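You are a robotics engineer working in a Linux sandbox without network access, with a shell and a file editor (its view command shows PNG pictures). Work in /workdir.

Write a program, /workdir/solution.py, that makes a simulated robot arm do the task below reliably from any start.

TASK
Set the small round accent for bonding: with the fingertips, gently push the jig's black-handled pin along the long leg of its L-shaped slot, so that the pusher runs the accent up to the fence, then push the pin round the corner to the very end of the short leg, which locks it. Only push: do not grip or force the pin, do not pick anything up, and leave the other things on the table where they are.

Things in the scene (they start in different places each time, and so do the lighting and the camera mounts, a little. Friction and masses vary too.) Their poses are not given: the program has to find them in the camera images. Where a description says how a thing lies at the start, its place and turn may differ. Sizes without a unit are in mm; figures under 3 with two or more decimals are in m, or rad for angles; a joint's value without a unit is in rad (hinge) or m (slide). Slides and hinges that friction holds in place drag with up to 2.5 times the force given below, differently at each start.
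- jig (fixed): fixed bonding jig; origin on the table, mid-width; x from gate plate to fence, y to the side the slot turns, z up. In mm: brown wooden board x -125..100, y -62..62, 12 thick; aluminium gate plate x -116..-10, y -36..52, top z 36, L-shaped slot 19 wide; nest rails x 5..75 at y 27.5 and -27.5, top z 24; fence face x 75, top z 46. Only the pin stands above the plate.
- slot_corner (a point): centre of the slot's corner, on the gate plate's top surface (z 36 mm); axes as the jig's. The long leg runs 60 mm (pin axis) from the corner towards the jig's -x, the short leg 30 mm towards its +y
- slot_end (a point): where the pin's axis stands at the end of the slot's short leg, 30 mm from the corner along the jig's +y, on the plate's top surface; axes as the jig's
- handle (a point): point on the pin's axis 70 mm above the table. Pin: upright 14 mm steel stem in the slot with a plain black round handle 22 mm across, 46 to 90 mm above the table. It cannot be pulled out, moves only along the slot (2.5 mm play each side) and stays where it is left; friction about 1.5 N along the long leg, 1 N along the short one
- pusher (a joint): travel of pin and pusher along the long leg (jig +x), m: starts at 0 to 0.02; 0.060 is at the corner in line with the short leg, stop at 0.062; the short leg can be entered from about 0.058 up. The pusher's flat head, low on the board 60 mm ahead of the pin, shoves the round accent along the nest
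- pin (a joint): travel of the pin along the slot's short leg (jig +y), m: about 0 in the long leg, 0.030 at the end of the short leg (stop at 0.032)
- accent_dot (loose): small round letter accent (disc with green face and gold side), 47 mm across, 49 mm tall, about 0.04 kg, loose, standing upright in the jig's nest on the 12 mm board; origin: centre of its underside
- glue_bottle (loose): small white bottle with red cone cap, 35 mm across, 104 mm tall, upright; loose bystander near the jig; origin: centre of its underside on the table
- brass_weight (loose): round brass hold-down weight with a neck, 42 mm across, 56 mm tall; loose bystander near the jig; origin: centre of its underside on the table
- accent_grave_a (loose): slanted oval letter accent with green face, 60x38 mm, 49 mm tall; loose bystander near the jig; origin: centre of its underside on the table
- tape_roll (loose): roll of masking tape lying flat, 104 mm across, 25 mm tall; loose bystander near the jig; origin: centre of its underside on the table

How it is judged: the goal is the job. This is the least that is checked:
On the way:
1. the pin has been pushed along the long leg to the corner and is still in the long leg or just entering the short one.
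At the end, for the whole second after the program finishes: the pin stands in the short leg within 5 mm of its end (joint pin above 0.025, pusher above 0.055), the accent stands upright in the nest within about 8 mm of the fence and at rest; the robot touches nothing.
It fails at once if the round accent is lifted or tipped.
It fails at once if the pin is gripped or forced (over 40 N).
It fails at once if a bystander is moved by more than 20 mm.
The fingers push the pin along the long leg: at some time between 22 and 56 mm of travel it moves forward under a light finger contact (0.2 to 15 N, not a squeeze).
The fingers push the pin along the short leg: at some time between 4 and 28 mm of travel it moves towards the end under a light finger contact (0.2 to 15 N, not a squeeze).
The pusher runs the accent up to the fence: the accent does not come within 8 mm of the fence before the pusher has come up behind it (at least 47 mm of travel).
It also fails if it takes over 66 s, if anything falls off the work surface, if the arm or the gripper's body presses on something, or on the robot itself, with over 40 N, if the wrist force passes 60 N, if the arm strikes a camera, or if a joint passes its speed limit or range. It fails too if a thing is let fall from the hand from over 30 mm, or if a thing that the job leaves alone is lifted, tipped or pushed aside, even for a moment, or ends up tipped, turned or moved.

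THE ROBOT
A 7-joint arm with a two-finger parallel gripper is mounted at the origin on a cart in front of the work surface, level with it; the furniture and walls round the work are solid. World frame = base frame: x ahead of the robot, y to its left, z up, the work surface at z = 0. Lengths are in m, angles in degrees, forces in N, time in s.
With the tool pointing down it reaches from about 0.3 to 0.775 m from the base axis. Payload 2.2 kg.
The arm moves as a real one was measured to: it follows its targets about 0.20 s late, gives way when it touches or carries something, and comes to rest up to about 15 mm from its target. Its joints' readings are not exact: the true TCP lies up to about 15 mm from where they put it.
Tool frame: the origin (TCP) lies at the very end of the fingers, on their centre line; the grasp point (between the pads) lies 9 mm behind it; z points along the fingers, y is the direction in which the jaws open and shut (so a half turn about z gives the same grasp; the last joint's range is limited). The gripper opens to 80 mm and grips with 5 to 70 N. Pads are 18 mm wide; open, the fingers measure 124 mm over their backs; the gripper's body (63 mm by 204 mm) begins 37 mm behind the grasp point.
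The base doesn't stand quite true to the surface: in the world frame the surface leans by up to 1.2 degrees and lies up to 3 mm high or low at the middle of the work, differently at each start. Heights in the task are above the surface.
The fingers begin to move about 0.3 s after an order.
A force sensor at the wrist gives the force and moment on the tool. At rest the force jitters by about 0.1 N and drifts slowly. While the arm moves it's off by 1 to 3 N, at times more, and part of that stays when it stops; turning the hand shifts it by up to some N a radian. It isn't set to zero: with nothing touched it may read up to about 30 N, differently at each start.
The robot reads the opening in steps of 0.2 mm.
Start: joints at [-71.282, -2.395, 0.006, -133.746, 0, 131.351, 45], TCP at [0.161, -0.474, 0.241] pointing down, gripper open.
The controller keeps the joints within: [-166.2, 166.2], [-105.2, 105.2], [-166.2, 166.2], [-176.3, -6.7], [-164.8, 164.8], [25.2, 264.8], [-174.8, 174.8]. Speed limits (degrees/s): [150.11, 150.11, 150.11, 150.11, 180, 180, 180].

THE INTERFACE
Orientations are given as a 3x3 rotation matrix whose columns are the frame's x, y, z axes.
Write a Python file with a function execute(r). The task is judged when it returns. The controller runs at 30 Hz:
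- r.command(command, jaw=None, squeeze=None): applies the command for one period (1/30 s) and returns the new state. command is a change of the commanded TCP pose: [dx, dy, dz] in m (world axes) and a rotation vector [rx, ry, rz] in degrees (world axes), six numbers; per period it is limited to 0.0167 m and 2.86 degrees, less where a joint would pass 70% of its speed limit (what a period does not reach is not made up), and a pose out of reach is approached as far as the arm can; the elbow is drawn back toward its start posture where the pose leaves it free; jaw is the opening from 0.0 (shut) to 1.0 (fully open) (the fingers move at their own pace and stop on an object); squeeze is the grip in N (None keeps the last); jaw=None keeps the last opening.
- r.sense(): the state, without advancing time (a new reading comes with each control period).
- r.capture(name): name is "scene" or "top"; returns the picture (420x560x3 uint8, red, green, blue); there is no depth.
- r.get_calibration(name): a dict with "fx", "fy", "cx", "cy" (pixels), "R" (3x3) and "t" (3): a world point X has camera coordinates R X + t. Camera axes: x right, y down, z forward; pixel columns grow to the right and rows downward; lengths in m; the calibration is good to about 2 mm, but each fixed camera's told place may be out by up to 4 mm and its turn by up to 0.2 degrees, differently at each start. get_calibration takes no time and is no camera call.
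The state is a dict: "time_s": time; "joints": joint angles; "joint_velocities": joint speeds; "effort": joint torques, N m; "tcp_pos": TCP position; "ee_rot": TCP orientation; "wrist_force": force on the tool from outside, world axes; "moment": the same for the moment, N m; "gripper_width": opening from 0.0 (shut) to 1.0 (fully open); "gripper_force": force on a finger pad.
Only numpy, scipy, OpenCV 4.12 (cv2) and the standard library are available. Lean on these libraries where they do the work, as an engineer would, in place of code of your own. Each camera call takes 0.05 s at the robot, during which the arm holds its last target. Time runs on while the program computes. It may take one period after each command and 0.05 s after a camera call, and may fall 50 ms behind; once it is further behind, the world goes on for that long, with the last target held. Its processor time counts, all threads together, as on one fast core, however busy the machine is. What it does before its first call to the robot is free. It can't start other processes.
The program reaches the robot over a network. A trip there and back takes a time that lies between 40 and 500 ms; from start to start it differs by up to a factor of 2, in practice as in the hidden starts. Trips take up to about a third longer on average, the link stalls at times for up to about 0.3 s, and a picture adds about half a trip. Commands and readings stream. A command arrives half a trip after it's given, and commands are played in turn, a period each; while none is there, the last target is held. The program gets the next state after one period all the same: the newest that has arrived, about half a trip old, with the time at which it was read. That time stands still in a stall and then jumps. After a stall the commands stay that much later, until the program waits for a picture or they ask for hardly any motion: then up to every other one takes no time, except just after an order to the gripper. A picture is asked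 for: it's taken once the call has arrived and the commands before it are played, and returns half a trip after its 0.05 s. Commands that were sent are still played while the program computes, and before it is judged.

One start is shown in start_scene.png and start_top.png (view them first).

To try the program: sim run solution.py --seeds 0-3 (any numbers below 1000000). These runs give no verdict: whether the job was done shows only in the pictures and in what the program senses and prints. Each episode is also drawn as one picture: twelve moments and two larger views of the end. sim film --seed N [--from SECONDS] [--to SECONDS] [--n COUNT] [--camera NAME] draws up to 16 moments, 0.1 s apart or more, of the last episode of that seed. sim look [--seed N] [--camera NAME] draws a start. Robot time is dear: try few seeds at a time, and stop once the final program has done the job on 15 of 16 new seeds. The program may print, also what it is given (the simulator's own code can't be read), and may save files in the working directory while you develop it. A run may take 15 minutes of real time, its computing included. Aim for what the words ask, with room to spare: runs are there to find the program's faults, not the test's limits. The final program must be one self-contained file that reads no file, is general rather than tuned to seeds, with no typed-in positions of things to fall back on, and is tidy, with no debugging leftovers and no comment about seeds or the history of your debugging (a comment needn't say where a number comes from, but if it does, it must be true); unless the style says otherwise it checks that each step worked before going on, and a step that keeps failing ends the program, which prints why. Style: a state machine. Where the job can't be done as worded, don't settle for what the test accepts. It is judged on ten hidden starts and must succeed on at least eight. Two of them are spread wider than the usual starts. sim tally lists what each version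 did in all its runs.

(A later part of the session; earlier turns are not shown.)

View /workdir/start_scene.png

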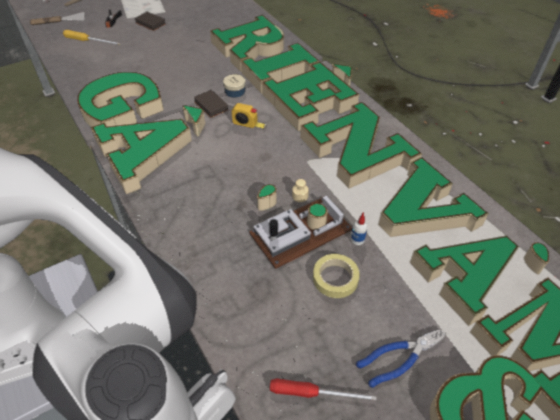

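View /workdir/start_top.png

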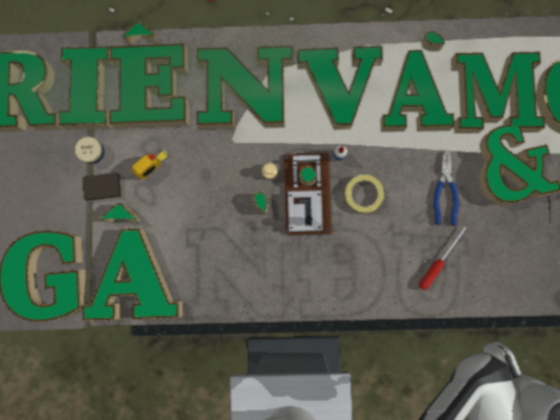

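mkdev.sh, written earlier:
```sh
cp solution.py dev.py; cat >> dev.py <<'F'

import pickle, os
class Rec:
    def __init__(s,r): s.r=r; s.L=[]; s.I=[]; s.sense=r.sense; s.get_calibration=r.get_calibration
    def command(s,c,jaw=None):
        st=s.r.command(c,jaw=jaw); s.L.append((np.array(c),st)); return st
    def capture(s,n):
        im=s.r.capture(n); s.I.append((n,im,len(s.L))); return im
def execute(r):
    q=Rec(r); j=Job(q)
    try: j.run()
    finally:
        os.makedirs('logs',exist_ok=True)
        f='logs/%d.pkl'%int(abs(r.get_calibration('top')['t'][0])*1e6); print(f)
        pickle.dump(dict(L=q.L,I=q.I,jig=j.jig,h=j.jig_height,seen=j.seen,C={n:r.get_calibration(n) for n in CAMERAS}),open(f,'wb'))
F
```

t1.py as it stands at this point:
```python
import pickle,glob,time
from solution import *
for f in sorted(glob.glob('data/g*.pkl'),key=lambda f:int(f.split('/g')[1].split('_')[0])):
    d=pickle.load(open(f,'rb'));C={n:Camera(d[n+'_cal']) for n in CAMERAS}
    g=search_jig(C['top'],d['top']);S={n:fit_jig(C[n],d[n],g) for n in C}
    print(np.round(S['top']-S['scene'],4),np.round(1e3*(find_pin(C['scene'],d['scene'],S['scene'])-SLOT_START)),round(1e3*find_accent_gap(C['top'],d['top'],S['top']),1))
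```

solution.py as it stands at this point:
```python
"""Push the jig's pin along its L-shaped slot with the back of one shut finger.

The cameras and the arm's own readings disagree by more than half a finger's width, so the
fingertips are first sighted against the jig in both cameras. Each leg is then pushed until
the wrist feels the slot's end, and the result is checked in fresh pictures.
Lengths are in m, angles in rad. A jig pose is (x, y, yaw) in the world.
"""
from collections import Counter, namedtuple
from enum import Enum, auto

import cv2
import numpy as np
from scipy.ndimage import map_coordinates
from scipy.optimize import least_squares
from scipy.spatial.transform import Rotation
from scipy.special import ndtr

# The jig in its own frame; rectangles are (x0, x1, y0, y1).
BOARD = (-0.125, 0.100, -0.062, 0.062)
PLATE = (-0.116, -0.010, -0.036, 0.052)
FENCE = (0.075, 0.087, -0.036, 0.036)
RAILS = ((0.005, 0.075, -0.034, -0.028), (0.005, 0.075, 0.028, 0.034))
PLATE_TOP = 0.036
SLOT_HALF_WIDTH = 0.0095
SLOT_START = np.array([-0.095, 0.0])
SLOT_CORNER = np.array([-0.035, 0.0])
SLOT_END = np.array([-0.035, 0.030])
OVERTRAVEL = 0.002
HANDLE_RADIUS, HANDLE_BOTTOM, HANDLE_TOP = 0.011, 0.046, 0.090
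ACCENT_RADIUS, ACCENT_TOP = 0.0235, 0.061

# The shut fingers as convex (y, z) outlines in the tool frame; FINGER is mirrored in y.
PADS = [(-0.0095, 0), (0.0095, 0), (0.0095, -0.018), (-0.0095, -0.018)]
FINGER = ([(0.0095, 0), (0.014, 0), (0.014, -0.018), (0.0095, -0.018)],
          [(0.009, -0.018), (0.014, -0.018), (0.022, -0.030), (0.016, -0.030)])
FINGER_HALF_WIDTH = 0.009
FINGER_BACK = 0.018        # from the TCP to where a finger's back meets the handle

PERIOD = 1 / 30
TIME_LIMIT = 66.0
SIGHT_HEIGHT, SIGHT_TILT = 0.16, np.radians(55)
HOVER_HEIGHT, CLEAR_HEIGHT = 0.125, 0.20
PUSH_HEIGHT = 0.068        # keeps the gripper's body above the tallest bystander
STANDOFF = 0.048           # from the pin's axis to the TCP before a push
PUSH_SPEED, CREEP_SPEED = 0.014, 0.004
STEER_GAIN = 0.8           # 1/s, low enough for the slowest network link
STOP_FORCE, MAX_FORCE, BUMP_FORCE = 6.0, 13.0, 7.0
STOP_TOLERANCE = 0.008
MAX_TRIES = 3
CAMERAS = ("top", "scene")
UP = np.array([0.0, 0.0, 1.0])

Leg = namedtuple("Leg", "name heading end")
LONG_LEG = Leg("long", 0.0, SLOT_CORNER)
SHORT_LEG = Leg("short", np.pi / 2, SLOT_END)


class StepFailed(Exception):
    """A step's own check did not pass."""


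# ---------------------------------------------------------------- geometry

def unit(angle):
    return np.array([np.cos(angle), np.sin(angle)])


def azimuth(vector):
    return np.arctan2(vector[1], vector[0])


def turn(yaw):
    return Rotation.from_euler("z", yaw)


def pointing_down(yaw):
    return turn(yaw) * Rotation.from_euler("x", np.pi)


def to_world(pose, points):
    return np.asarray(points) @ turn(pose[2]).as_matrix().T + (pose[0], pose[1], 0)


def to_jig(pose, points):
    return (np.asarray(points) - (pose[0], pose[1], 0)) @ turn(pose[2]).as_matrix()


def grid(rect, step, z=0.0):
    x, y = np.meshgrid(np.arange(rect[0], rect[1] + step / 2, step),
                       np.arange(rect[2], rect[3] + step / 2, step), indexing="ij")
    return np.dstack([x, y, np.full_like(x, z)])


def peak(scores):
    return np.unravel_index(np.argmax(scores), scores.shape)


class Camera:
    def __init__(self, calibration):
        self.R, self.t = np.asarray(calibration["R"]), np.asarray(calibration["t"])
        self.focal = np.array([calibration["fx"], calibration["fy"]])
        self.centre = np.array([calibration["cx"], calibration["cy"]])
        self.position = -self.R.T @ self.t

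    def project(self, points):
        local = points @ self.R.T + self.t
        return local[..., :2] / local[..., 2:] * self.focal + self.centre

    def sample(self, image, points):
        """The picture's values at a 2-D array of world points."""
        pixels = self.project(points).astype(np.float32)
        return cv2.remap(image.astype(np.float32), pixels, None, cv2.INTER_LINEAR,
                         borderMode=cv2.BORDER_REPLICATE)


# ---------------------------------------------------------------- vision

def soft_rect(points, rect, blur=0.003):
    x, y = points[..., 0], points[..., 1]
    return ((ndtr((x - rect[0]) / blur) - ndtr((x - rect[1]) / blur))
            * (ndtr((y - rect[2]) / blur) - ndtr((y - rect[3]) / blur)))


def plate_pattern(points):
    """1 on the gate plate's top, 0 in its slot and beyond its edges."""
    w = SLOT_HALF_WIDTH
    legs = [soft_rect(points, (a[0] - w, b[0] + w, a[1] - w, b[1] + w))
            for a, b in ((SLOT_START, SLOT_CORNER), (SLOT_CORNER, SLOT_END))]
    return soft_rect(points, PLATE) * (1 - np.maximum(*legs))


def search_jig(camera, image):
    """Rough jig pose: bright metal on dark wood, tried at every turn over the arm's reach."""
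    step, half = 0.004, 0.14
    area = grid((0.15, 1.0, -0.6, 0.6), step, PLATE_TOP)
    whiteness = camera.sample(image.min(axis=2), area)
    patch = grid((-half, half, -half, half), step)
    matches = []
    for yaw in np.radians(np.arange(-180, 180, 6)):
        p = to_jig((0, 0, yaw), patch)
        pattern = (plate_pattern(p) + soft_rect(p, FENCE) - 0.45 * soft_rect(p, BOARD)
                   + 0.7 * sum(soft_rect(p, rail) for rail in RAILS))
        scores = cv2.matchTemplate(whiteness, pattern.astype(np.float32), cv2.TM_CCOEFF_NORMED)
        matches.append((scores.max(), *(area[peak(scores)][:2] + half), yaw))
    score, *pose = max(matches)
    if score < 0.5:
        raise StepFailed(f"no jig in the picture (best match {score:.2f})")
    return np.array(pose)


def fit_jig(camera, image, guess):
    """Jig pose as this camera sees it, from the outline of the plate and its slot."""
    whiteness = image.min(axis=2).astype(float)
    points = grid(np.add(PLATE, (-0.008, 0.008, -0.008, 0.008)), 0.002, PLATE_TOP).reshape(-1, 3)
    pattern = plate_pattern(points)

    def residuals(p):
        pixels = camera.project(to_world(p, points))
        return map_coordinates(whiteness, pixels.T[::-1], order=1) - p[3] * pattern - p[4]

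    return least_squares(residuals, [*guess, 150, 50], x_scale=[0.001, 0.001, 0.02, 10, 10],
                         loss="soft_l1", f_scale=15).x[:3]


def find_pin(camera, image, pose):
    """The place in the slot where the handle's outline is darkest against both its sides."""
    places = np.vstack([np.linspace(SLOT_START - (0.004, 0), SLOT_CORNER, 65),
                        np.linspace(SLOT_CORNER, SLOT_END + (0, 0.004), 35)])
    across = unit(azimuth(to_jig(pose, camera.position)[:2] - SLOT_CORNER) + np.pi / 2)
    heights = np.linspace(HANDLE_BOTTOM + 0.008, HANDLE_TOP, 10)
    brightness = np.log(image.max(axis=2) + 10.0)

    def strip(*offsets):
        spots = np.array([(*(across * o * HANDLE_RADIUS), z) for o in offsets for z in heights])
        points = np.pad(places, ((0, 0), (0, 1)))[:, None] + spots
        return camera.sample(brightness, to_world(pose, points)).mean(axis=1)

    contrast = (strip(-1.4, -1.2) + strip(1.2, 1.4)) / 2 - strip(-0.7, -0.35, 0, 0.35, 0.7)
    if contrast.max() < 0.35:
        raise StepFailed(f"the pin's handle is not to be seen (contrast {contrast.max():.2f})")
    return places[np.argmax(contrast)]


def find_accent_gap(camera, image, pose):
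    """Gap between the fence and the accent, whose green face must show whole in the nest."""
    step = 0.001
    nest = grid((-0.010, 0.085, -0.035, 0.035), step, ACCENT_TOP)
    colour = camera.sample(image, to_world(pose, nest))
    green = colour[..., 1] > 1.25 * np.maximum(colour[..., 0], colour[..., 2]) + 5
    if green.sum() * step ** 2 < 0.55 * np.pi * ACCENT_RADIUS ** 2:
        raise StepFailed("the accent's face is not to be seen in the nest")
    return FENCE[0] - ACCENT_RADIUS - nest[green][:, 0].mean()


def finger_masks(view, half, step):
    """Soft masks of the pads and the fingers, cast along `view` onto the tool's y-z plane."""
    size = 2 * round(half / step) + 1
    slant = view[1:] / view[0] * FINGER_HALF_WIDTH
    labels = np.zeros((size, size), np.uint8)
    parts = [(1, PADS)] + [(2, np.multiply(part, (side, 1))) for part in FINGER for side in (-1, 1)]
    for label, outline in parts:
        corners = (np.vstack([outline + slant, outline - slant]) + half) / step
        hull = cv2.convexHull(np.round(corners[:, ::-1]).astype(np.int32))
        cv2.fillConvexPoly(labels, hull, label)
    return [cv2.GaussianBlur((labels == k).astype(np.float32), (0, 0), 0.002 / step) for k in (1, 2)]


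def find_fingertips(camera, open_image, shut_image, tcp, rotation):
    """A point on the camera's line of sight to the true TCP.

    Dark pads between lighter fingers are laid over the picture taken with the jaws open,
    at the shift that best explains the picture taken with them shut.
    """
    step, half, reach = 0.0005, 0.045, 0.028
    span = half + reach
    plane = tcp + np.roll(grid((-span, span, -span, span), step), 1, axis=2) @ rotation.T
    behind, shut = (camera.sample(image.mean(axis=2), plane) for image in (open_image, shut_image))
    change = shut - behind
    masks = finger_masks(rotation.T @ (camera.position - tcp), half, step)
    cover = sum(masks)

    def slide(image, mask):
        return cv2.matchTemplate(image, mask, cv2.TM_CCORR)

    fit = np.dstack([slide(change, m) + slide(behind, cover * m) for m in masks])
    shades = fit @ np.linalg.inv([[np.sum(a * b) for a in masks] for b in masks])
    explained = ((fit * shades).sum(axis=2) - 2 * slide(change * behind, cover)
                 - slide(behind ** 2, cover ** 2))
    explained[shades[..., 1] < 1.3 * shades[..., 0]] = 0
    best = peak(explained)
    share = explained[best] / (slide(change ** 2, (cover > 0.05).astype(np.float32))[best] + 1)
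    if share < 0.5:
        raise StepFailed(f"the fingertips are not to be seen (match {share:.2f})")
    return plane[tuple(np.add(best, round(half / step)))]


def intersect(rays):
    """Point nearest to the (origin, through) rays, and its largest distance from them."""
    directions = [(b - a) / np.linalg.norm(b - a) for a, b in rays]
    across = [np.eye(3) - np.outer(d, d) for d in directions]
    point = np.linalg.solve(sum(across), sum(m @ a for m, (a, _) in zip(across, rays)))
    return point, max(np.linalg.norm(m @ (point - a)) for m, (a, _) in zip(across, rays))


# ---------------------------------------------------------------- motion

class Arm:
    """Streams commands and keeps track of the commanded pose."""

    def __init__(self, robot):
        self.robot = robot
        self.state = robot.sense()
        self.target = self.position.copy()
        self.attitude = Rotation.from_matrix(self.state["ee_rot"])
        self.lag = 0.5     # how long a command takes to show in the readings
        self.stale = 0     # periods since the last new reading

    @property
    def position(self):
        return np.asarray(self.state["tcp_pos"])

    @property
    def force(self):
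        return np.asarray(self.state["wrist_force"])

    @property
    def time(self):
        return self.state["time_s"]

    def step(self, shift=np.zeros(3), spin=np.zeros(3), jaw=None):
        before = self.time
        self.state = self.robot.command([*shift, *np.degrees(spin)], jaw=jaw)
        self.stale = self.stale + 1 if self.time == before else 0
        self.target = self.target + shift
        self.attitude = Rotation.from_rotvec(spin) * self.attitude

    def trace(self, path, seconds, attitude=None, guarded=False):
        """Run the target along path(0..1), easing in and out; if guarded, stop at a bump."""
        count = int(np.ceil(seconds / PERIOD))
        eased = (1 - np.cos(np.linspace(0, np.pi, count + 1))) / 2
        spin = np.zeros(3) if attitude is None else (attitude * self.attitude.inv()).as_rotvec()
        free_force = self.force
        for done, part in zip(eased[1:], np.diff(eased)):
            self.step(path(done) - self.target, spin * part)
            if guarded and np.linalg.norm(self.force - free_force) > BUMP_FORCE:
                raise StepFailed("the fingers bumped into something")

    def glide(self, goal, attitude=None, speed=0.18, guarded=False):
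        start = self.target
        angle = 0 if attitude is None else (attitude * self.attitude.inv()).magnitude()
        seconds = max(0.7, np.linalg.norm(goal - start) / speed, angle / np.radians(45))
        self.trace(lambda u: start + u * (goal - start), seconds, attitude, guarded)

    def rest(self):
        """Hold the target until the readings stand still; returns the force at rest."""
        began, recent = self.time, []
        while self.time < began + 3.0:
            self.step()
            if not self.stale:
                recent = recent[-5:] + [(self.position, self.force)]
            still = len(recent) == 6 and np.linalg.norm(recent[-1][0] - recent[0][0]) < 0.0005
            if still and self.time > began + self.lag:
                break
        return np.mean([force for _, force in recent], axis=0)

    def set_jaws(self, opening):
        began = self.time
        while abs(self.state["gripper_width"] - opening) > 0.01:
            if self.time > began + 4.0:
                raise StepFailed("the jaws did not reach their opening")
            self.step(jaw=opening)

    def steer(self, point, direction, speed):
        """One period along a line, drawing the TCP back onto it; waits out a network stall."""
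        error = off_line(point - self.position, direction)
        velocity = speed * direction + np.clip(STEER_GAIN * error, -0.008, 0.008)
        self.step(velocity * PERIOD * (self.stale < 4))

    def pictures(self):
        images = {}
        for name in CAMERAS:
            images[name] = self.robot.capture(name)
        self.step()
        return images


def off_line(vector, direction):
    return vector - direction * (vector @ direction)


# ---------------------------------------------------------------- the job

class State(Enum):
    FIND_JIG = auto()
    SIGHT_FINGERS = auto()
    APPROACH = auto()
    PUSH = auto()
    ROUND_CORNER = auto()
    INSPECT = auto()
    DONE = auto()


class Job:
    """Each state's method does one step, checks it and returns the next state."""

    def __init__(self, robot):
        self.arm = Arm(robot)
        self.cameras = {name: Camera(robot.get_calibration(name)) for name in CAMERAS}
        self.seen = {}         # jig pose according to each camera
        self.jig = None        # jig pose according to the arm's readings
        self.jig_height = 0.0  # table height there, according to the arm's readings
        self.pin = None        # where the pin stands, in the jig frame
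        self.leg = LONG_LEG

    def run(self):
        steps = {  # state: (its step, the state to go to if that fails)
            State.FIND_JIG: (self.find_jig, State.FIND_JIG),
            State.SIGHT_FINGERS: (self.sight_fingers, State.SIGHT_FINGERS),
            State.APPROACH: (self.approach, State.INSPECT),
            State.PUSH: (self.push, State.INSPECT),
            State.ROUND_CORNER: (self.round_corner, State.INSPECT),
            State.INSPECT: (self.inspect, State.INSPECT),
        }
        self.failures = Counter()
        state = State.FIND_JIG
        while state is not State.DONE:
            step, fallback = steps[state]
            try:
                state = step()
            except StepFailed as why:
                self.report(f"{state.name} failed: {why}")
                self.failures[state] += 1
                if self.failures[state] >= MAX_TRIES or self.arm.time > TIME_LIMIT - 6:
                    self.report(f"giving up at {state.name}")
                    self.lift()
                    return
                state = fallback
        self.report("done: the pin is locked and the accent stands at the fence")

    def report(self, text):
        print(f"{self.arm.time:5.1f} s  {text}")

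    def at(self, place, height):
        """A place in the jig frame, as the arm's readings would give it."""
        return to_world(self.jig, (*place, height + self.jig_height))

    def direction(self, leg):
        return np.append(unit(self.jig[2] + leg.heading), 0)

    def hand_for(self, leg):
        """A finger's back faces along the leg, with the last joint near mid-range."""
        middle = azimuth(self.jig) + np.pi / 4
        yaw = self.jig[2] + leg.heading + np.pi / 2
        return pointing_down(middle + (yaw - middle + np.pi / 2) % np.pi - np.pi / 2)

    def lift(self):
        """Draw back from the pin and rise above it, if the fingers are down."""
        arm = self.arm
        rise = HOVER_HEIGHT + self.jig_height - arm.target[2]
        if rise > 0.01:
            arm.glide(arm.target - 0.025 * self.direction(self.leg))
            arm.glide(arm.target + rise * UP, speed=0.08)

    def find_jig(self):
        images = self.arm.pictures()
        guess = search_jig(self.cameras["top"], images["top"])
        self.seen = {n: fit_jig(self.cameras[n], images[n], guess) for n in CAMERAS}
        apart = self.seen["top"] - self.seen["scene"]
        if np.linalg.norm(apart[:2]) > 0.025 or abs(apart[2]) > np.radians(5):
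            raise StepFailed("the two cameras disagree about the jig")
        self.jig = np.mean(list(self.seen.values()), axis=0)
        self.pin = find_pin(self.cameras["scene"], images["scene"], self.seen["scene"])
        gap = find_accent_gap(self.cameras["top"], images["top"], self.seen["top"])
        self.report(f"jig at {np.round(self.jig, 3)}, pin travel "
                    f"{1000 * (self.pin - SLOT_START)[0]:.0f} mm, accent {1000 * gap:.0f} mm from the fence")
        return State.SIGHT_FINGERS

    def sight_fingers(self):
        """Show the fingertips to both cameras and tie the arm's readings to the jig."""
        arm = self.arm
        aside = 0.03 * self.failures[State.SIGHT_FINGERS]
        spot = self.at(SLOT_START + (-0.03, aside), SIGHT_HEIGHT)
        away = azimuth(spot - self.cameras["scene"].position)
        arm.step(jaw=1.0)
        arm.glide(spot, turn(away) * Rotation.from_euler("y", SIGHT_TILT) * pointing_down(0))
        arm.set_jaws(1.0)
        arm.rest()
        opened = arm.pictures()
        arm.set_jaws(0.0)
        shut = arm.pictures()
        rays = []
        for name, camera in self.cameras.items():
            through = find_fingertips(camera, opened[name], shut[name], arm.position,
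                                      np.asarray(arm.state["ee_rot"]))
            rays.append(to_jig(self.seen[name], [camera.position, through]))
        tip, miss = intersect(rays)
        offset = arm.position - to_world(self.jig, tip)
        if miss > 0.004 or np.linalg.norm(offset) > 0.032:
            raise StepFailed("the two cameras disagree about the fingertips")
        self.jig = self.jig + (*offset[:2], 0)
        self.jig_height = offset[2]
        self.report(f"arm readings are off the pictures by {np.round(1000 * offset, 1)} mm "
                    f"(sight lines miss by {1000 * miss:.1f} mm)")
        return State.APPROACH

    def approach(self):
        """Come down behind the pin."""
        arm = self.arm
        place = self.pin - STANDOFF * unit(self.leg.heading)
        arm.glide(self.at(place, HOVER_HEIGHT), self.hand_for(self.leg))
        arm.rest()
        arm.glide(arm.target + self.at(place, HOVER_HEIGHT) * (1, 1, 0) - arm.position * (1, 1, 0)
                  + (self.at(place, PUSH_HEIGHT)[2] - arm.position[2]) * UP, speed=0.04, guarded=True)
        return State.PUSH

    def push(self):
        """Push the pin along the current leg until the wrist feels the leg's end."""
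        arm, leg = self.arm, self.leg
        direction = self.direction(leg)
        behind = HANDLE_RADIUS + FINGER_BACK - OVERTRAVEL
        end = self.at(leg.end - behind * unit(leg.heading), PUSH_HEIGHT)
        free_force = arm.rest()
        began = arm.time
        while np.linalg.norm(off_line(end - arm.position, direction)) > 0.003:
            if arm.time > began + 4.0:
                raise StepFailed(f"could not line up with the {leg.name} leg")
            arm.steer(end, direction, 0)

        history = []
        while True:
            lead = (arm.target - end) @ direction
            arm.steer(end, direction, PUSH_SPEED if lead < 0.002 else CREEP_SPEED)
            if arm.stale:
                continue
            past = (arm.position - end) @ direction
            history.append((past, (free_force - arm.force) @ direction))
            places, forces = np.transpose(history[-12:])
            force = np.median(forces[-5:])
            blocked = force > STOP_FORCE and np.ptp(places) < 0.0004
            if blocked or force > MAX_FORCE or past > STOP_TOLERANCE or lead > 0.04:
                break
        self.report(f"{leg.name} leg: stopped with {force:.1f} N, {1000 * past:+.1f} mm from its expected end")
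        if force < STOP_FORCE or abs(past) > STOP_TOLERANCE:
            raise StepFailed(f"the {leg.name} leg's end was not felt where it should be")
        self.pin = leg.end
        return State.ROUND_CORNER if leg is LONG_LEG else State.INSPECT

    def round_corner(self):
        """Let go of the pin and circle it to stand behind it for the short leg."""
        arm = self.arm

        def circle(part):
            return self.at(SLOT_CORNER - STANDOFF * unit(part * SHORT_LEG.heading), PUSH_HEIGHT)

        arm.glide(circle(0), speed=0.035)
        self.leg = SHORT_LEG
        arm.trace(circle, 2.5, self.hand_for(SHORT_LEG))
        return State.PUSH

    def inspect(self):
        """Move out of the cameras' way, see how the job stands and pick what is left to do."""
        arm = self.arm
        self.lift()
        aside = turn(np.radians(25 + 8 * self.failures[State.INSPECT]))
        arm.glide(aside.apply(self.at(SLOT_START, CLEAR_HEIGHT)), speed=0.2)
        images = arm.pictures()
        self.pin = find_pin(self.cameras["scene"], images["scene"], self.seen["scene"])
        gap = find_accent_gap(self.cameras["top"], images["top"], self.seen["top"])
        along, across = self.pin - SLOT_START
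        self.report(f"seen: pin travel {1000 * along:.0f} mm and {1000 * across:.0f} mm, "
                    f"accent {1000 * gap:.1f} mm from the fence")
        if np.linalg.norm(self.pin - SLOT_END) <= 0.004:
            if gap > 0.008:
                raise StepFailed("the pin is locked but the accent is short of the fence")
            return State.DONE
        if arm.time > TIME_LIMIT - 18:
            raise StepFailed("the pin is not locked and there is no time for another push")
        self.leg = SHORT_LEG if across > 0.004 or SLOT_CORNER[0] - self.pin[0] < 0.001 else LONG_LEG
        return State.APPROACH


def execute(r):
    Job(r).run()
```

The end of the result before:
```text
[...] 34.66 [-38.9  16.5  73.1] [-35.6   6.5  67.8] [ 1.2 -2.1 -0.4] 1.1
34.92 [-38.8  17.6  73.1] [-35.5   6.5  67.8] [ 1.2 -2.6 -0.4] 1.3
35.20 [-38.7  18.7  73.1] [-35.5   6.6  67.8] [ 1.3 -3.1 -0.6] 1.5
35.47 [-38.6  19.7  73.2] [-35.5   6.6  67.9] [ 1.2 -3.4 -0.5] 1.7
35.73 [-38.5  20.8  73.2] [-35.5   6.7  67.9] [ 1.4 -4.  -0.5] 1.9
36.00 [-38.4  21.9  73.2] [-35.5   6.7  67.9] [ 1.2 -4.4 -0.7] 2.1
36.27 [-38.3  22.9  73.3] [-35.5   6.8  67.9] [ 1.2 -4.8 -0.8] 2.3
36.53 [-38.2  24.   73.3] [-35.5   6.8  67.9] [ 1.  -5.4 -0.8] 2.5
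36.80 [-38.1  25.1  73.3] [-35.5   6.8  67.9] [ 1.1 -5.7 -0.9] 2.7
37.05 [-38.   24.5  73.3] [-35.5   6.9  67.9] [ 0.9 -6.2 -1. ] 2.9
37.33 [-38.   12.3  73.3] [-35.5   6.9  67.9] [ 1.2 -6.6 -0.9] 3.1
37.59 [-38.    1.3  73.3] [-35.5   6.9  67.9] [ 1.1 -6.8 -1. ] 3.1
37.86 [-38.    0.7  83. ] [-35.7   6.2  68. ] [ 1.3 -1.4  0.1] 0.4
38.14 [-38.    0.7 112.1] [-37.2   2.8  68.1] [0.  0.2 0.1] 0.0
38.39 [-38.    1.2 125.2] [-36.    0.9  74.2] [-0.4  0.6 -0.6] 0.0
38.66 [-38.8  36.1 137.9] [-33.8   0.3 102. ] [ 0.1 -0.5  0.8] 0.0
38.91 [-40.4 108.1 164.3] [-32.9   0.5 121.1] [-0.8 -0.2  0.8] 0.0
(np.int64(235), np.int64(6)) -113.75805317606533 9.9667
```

```bash
cd /workdir; python3 - <<'E'
s=open('solution.py').read()
def rep(a,b):
    global s
    assert s.count(a)==1,a
    s=s.replace(a,b)
rep('FINGER_BACK = 0.018 ','FINGER_BACK = 0.017 ')
rep('PUSH_SPEED, CREEP_SPEED = 0.014, 0.004\n','CREEP_SPEED = 0.005        # for running into a leg\'s end\n')
rep('''"name heading end")
LONG_LEG = Leg("long", 0.0, SLOT_CORNER)
SHORT_LEG = Leg("short", np.pi / 2, SLOT_END)''','''"name heading end speed")
LONG_LEG = Leg("long", 0.0, SLOT_CORNER, 0.014)
SHORT_LEG = Leg("short", np.pi / 2, SLOT_END, 0.010)''')
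rep('PUSH_SPEED if lead < 0.002','leg.speed if lead < 0.006')
rep('        self.lag = 0.5     # how long a command takes to show in the readings\n','')
rep('began + self.lag','began + 0.6')
rep('np.radians(45))','np.radians(35))')
rep('''        self.state = robot.sense()
        self.target = self.position.copy()
        self.attitude = Rotation.from_matrix(self.state["ee_rot"])
        self.stale = 0     # periods since the last new reading
''','''        self.state = robot.sense()
        self.stale = 0  # periods since the last new reading
        self.rebase()

    def rebase(self):
        """Count further moves from where the arm rests, so that they make up its resting error."""
        self.target = self.position
        self.attitude = Rotation.from_matrix(self.state["ee_rot"])
''')
rep('''        arm.glide(arm.target + self.at(place, HOVER_HEIGHT) * (1, 1, 0) - arm.position * (1, 1, 0)
                  + (self.at(place, PUSH_HEIGHT)[2] - arm.position[2]) * UP, speed=0.04, guarded=True)
''','''        arm.rebase()
        arm.glide(self.at(place, PUSH_HEIGHT), self.hand_for(self.leg), speed=0.04, guarded=True)
''')
rep('''        if rise > 0.01:
            arm.glide(arm.target - 0.025 * self.direction(self.leg))
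            arm.glide(arm.target + rise * UP, speed=0.08)
''','''        if rise > 0.01:
            arm.glide(arm.position - 0.018 * self.direction(self.leg), speed=0.035)
            arm.glide(arm.target + rise * UP, speed=0.07)
''')
rep('''            blocked = force > STOP_FORCE and np.ptp(places) < 0.0004
            if blocked or''','''            at_end = force > STOP_FORCE and np.ptp(places) < 0.0004 and abs(past) < STOP_TOLERANCE
            if at_end or''')
rep('''        images = {}
        for name in CAMERAS:
            images[name] = self.robot.capture(name)
''','''        images = {name: self.robot.capture(name) for name in CAMERAS}
''')
rep('''    DONE = auto()
''','''    DONE = auto()
    FAILED = auto()
''')
rep('''        self.leg = LONG_LEG

''','''        self.leg = LONG_LEG
        self.failures = Counter()

''')
rep('''        self.failures = Counter()
        state = State.FIND_JIG
        while state is not State.DONE:''','''        state = State.FIND_JIG
        while state in steps:''')
rep('''                    self.report(f"giving up at {state.name}")
                    self.lift()
                    return
                state = fallback
        self.report("done: the pin is locked and the accent stands at the fence")
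''','''                    state = self.give_up(f"no tries or no time left for {state.name}")
                else:
                    state = fallback

    def give_up(self, why):
        self.report(f"giving up: {why}")
        self.lift()
        return State.FAILED
''')
rep('''                raise StepFailed("the pin is locked but the accent is short of the fence")
''','''                return self.give_up("the pin is locked but the accent is short of the fence")
            self.report("done: the pin is locked and the accent stands at the fence")
''')
rep('raise StepFailed("the pin is not locked and there is no time for another push")','return self.give_up("the pin is not locked and there is no time for another push")')
open('solution.py','w').write(s)
E
sh mkdev.sh; sim run dev.py --seeds 0-1;  sim run dev.py --seeds 9;  sim run dev.py --seeds 11
```

```text
seed 0: ran (55.17 s, 0.26 s of it while the program computed)
  peaks (forces smoothed over 0.04 s; joint_speed as a share of its limit): {'wrist_N': 7.65, 'joint_speed': 0.28}
  printed:
      0.6 s  jig at [ 0.665 -0.075 -0.584], pin travel 17 mm, accent 15 mm from the fence
      8.6 s  arm readings are off the pictures by [ 7.3 -9.4  3.9] mm (sight lines miss by 0.7 mm)
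     21.0 s  long leg: stopped with 6.0 N, -5.2 mm from its expected end
     34.7 s  short leg: stopped with 6.2 N, -4.6 mm from its expected end
     39.1 s  seen: pin travel 60 mm and 14 mm, accent 1.2 mm from the fence
     49.5 s  short leg: stopped with 6.0 N, -4.4 mm from its expected end
     53.7 s  seen: pin travel 60 mm and 14 mm, accent 1.2 mm from the fence
     53.7 s  giving up: the pin is not locked and there is no time for another push
    logs/561.pkl
seed 1: ran (41.56 s, 0.16 s of it while the program computed)
  peaks (forces smoothed over 0.04 s; joint_speed as a share of its limit): {'wrist_N': 7.34, 'joint_speed': 0.47}
  printed:
      0.8 s  jig at [0.555 0.049 0.537], pin travel 8 mm, accent 29 mm from the fence
     10.0 s  arm readings are off the pictures by [10.1 -7.9 -0.2] mm (sight lines miss by 0.1 mm)
     23.3 s  long leg: stopped with 6.0 N, -4.9 mm from its expected end
     36.0 s  short leg: stopped with 6.1 N, -2.5 mm from its expected end
     40.0 s  seen: pin travel 60 mm and 29 mm, accent 1.7 mm from the fence
     40.0 s  done: the pin is locked and the accent stands at the fence
    logs/7061.pkl
seed 0 drawn, picture: /workdir/pics/film_16_0.png
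seed 1 drawn, picture: /workdir/pics/film_16_1.png
2 run
seed 9: ran (38.73 s, 0.17 s of it while the program computed)
  peaks (forces smoothed over 0.04 s; joint_speed as a share of its limit): {'wrist_N': 7.51, 'joint_speed': 0.36}
  printed:
      0.5 s  jig at [0.65  0.06  0.333], pin travel 16 mm, accent 21 mm from the fence
      8.4 s  arm readings are off the pictures by [ 8.7 -8.  -2.5] mm (sight lines miss by 0.2 mm)
     21.1 s  long leg: stopped with 6.1 N, -6.7 mm from its expected end
     33.3 s  short leg: stopped with 6.0 N, -4.7 mm from its expected end
     37.2 s  seen: pin travel 60 mm and 27 mm, accent 1.8 mm from the fence
     37.2 s  done: the pin is locked and the accent stands at the fence
    logs/1447.pkl
seed 9 drawn, picture: /workdir/pics/film_17_9.png
1 run
seed 11: ran (50.18 s, 0.25 s of it while the program computed)
  peaks (forces smoothed over 0.04 s; joint_speed as a share of its limit): {'wrist_N': 7.73, 'joint_speed': 0.35}
  printed:
      0.8 s  jig at [ 0.645  0.095 -0.565], pin travel 2 mm, accent 21 mm from the fence
      9.9 s  SIGHT_FINGERS failed: the fingertips are not to be seen (match 0.46)
     15.4 s  arm readings are off the pictures by [17.4 -2.   4. ] mm (sight lines miss by 0.1 mm)
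     29.8 s  long leg: stopped with 6.0 N, -2.9 mm from its expected end
     43.9 s  short leg: stopped with 6.0 N, -1.7 mm from its expected end
     48.6 s  seen: pin travel 60 mm and 20 mm, accent 2.5 mm from the fence
     48.6 s  giving up: the pin is not locked and there is no time for another push
    logs/14284.pkl
seed 11 drawn, picture: /workdir/pics/film_18_11.png
1 run
```

```bash
cd /workdir; cat > v3.py <<'E'
import pickle,sys
from solution import *
rows=[]
for f in sys.argv[1:]:
    d=pickle.load(open(f'logs/{f}.pkl','rb'));C={n:Camera(d['C'][n]) for n in CAMERAS};T=[]
    for k in (4,5,-2,-1):
        n,im,i=d['I'][k]
        P=d['L'][i-1][1]['tcp_pos'] if k>0 else to_world(d['seen'][n],[-.035,0.01,.05])
        u,v=C[n].project(P).astype(int)
        c=cv2.resize(im[v-32:v+32,u-32:u+32,::-1],None,fx=7,fy=7,interpolation=cv2.INTER_CUBIC)
        if k<0:
            for z in(.046,.09):
                q=C[n].project(to_world(d['seen'][n],[-.033,.032,z]));cv2.circle(c,tuple(((q-[u-32,v-32]+.5)*7).astype(int)),2,(0,0,255),-1)
        T.append(c)
    rows.append(np.hstack(T))
cv2.imwrite('pics/v3.png',np.vstack(rows))
E
python3 v3.py 561 7061 1447 14284
```

View /workdir/pics/v3.png

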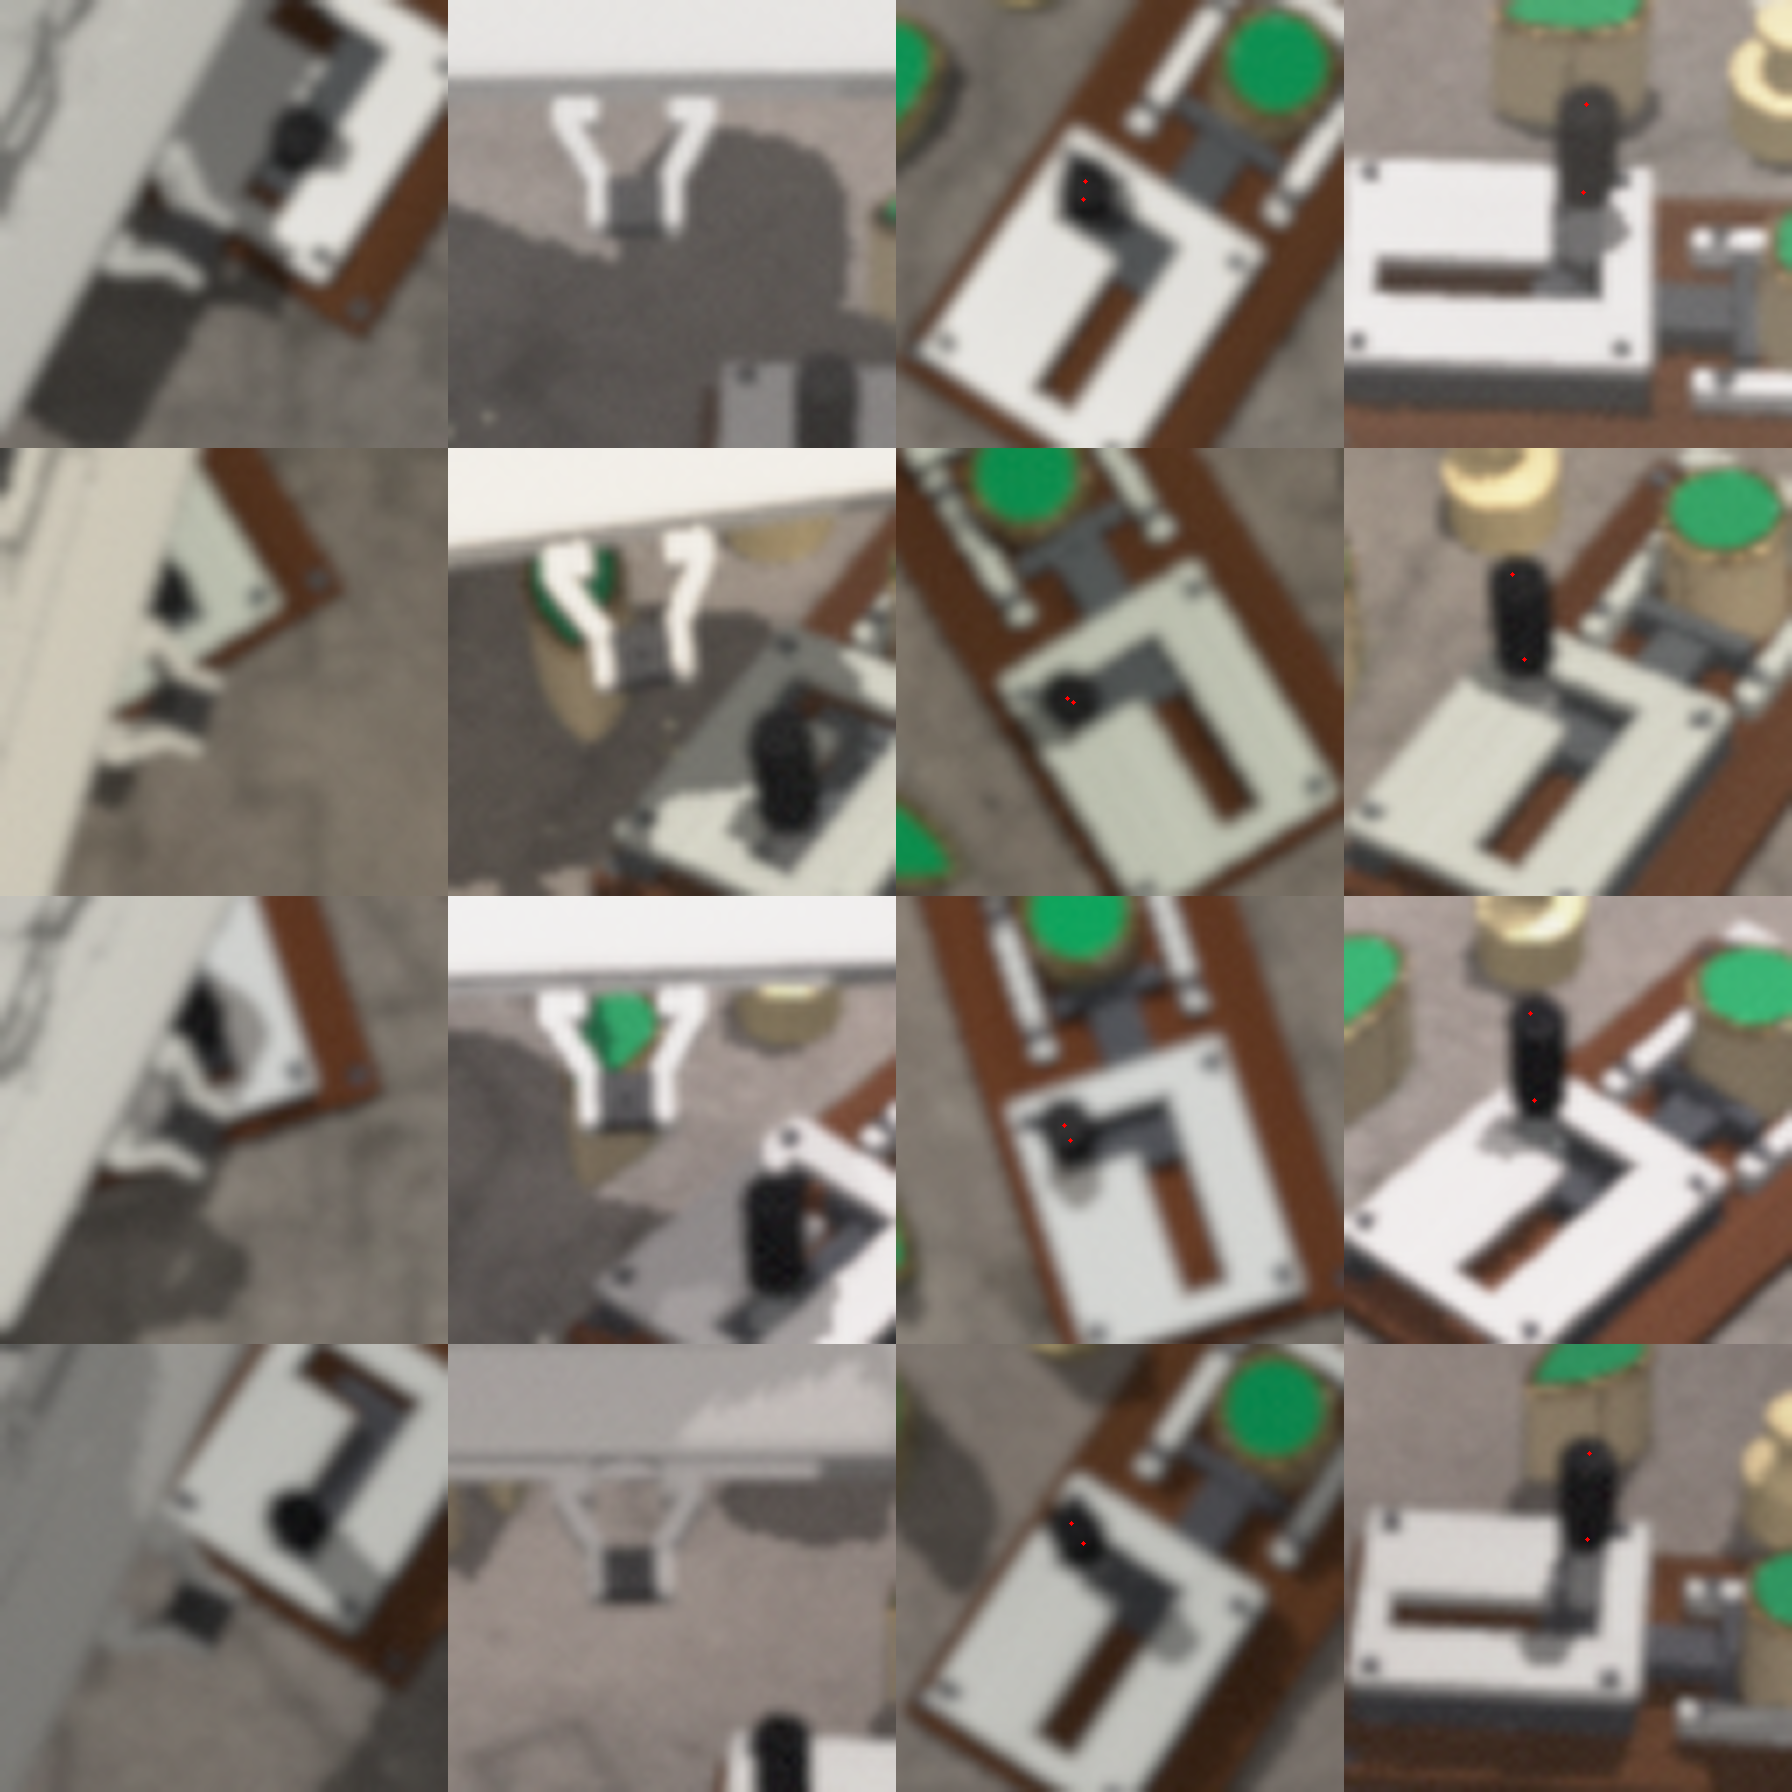

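```bash
cd /workdir; python3 - <<'E'
s=open('solution.py').read()
def rep(a,b,n=1):
    global s
    assert s.count(a)==n,a
    s=s.replace(a,b)
a=s.index('def find_pin');b=s.index('def find_accent_gap')
s=s[:a]+'''def handle_outline(towards_camera, margin):
    """Points round the handle's silhouette, grown by `margin`, relative to its foot."""
    radius, bottom, top = HANDLE_RADIUS + margin, HANDLE_BOTTOM - margin, HANDLE_TOP + margin
    near_rim = radius * unit(towards_camera + np.linspace(-np.pi / 2, np.pi / 2, 13)).T
    sides = [(*p, z) for p in near_rim[[0, -1]] for z in np.linspace(bottom, top, 7)[1:-1]]
    return np.array([(*p, bottom) for p in near_rim] + [(*-p, top) for p in near_rim] + sides)


def find_pin(cameras, images, poses):
    """The place in the slot where the handle's outline is darker inside than outside all round."""
    legs = [grid(np.add((a[0], b[0], a[1], b[1]), (-0.003, 0.003, -0.003, 0.003)), 0.001)
            for a, b in SLOT_LEGS]
    places = np.vstack([leg.reshape(-1, 1, 3) for leg in legs])
    contrast = 0
    for name, camera in cameras.items():
        brightness = np.log(images[name].max(axis=2) + 10.0)
        towards = azimuth(to_jig(poses[name], camera.position)[:2] - SLOT_CORNER)
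        outside, inside = (
            camera.sample(brightness, to_world(poses[name], places + handle_outline(towards, margin)))
            for margin in (0.002, -0.003))
        contrast = contrast + np.tanh(2 * (outside - inside)).mean(axis=1) / len(cameras)
    if contrast.max() < 0.5:
        raise StepFailed(f"the pin's handle is not to be seen (contrast {contrast.max():.2f})")
    return places[np.argmax(contrast), 0, :2]


'''+s[b:]
rep('find_pin(self.cameras["scene"], images["scene"], self.seen["scene"])','find_pin(self.cameras, images, self.seen)',2)
rep('''w, b[1] + w))
            for a, b in ((SLOT_START, SLOT_CORNER), (SLOT_CORNER, SLOT_END))]''','''w, b[1] + w)) for a, b in SLOT_LEGS]''')
rep('OVERTRAVEL = 0.002\n','SLOT_LEGS = ((SLOT_START, SLOT_CORNER), (SLOT_CORNER, SLOT_END))\nOVERTRAVEL = 0.002\n')
rep('FINGER_BACK = 0.017 ','FINGER_BACK = 0.020 ')
rep('share < 0.5','share < 0.3')
rep('np.linalg.norm(self.pin - SLOT_END) <= 0.004','self.pin[1] > SLOT_END[1] - 0.003')
open('solution.py','w').write(s)
E
cat > t2.py <<'E'
import pickle,glob,time,sys
src=open('solution.py').read().replace("    if contrast.max() <","    far=np.linalg.norm(places[:,0]-places[np.argmax(contrast),0],axis=1)>.007;print('c%.2f/%.2f'%(contrast.max(),contrast[far].max()),end=' ')\n    if contrast.max() <").replace("    if share <","    print('s%.2f'%share,np.round(shades[best]),end=' ')\n    if share <")
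exec(src)
if len(sys.argv)<2:
  for f in sorted(glob.glob('data/g*.pkl')):
    d=pickle.load(open(f,'rb'));C={n:Camera(d[n+'_cal']) for n in CAMERAS}
    g=search_jig(C['top'],d['top']);S={n:fit_jig(C[n],d[n],g) for n in C}
    print(np.round(1e3*(find_pin(C,d,S)-SLOT_START)))
for f in sorted(glob.glob('logs/*.pkl')):
    d=pickle.load(open(f,'rb'));C={n:Camera(d['C'][n]) for n in CAMERAS};I=d['I'];print(f,end=' ')
    print(np.round(1e3*(find_pin(C,{n:im for n,im,_ in I[-2:]},d['seen'])-SLOT_START)),end=' ')
    s=d['L'][I[4][2]][1];rays=[]
    for k,n in enumerate(CAMERAS):
        rays.append(to_jig(d['seen'][n],[C[n].position,find_fingertips(C[n],I[2+k][1],I[4+k][1],s['tcp_pos'],s['ee_rot'])]))
    tip,m=intersect(rays);print(np.round(1e3*(s['tcp_pos']-to_world(np.mean(list(d['seen'].values()),0),tip)),1),round(m*1e3,1))
E
python3 t2.py
```

```text
c0.82/0.41 [17. -1.]
c0.80/0.46 [11.  0.]
c0.89/0.50 [ 2. -1.]
c0.85/0.68 [ 6. -1.]
c0.85/0.46 [12. -2.]
c0.86/0.42 [2. 0.]
c0.82/0.45 [13. -1.]
c0.89/0.48 [ 1. -1.]
c0.78/0.49 [21.  0.]
c0.82/0.55 [ 5. -3.]
c0.85/0.61 [16. -1.]
c0.82/0.54 [18. -1.]
logs/14284.pkl c0.86/0.73 [62. 32.] s0.46 [141. 184.] s0.94 [ 70. 154.] [ 0.7 11.6 -5.3] 21.4
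logs/1447.pkl c0.84/0.61 [62. 30.] s0.88 [ 59. 175.] s0.89 [ 93. 265.] [ 8.7 -8.  -2.5] 0.2
logs/2477.pkl c0.85/0.61 [61. 31.] s0.84 [ 58. 176.] s0.88 [ 83. 278.] [ 7.5 -5.7  1.1] 0.3
logs/561.pkl c0.81/0.67 [62. 31.] s0.90 [ 61. 173.] s0.88 [100. 240.] [ 7.3 -9.4  3.9] 0.7
logs/7061.pkl c0.87/0.63 [62. 31.] s0.83 [ 64. 182.] s0.84 [ 90. 280.] [10.1 -7.9 -0.2] 0.1
```

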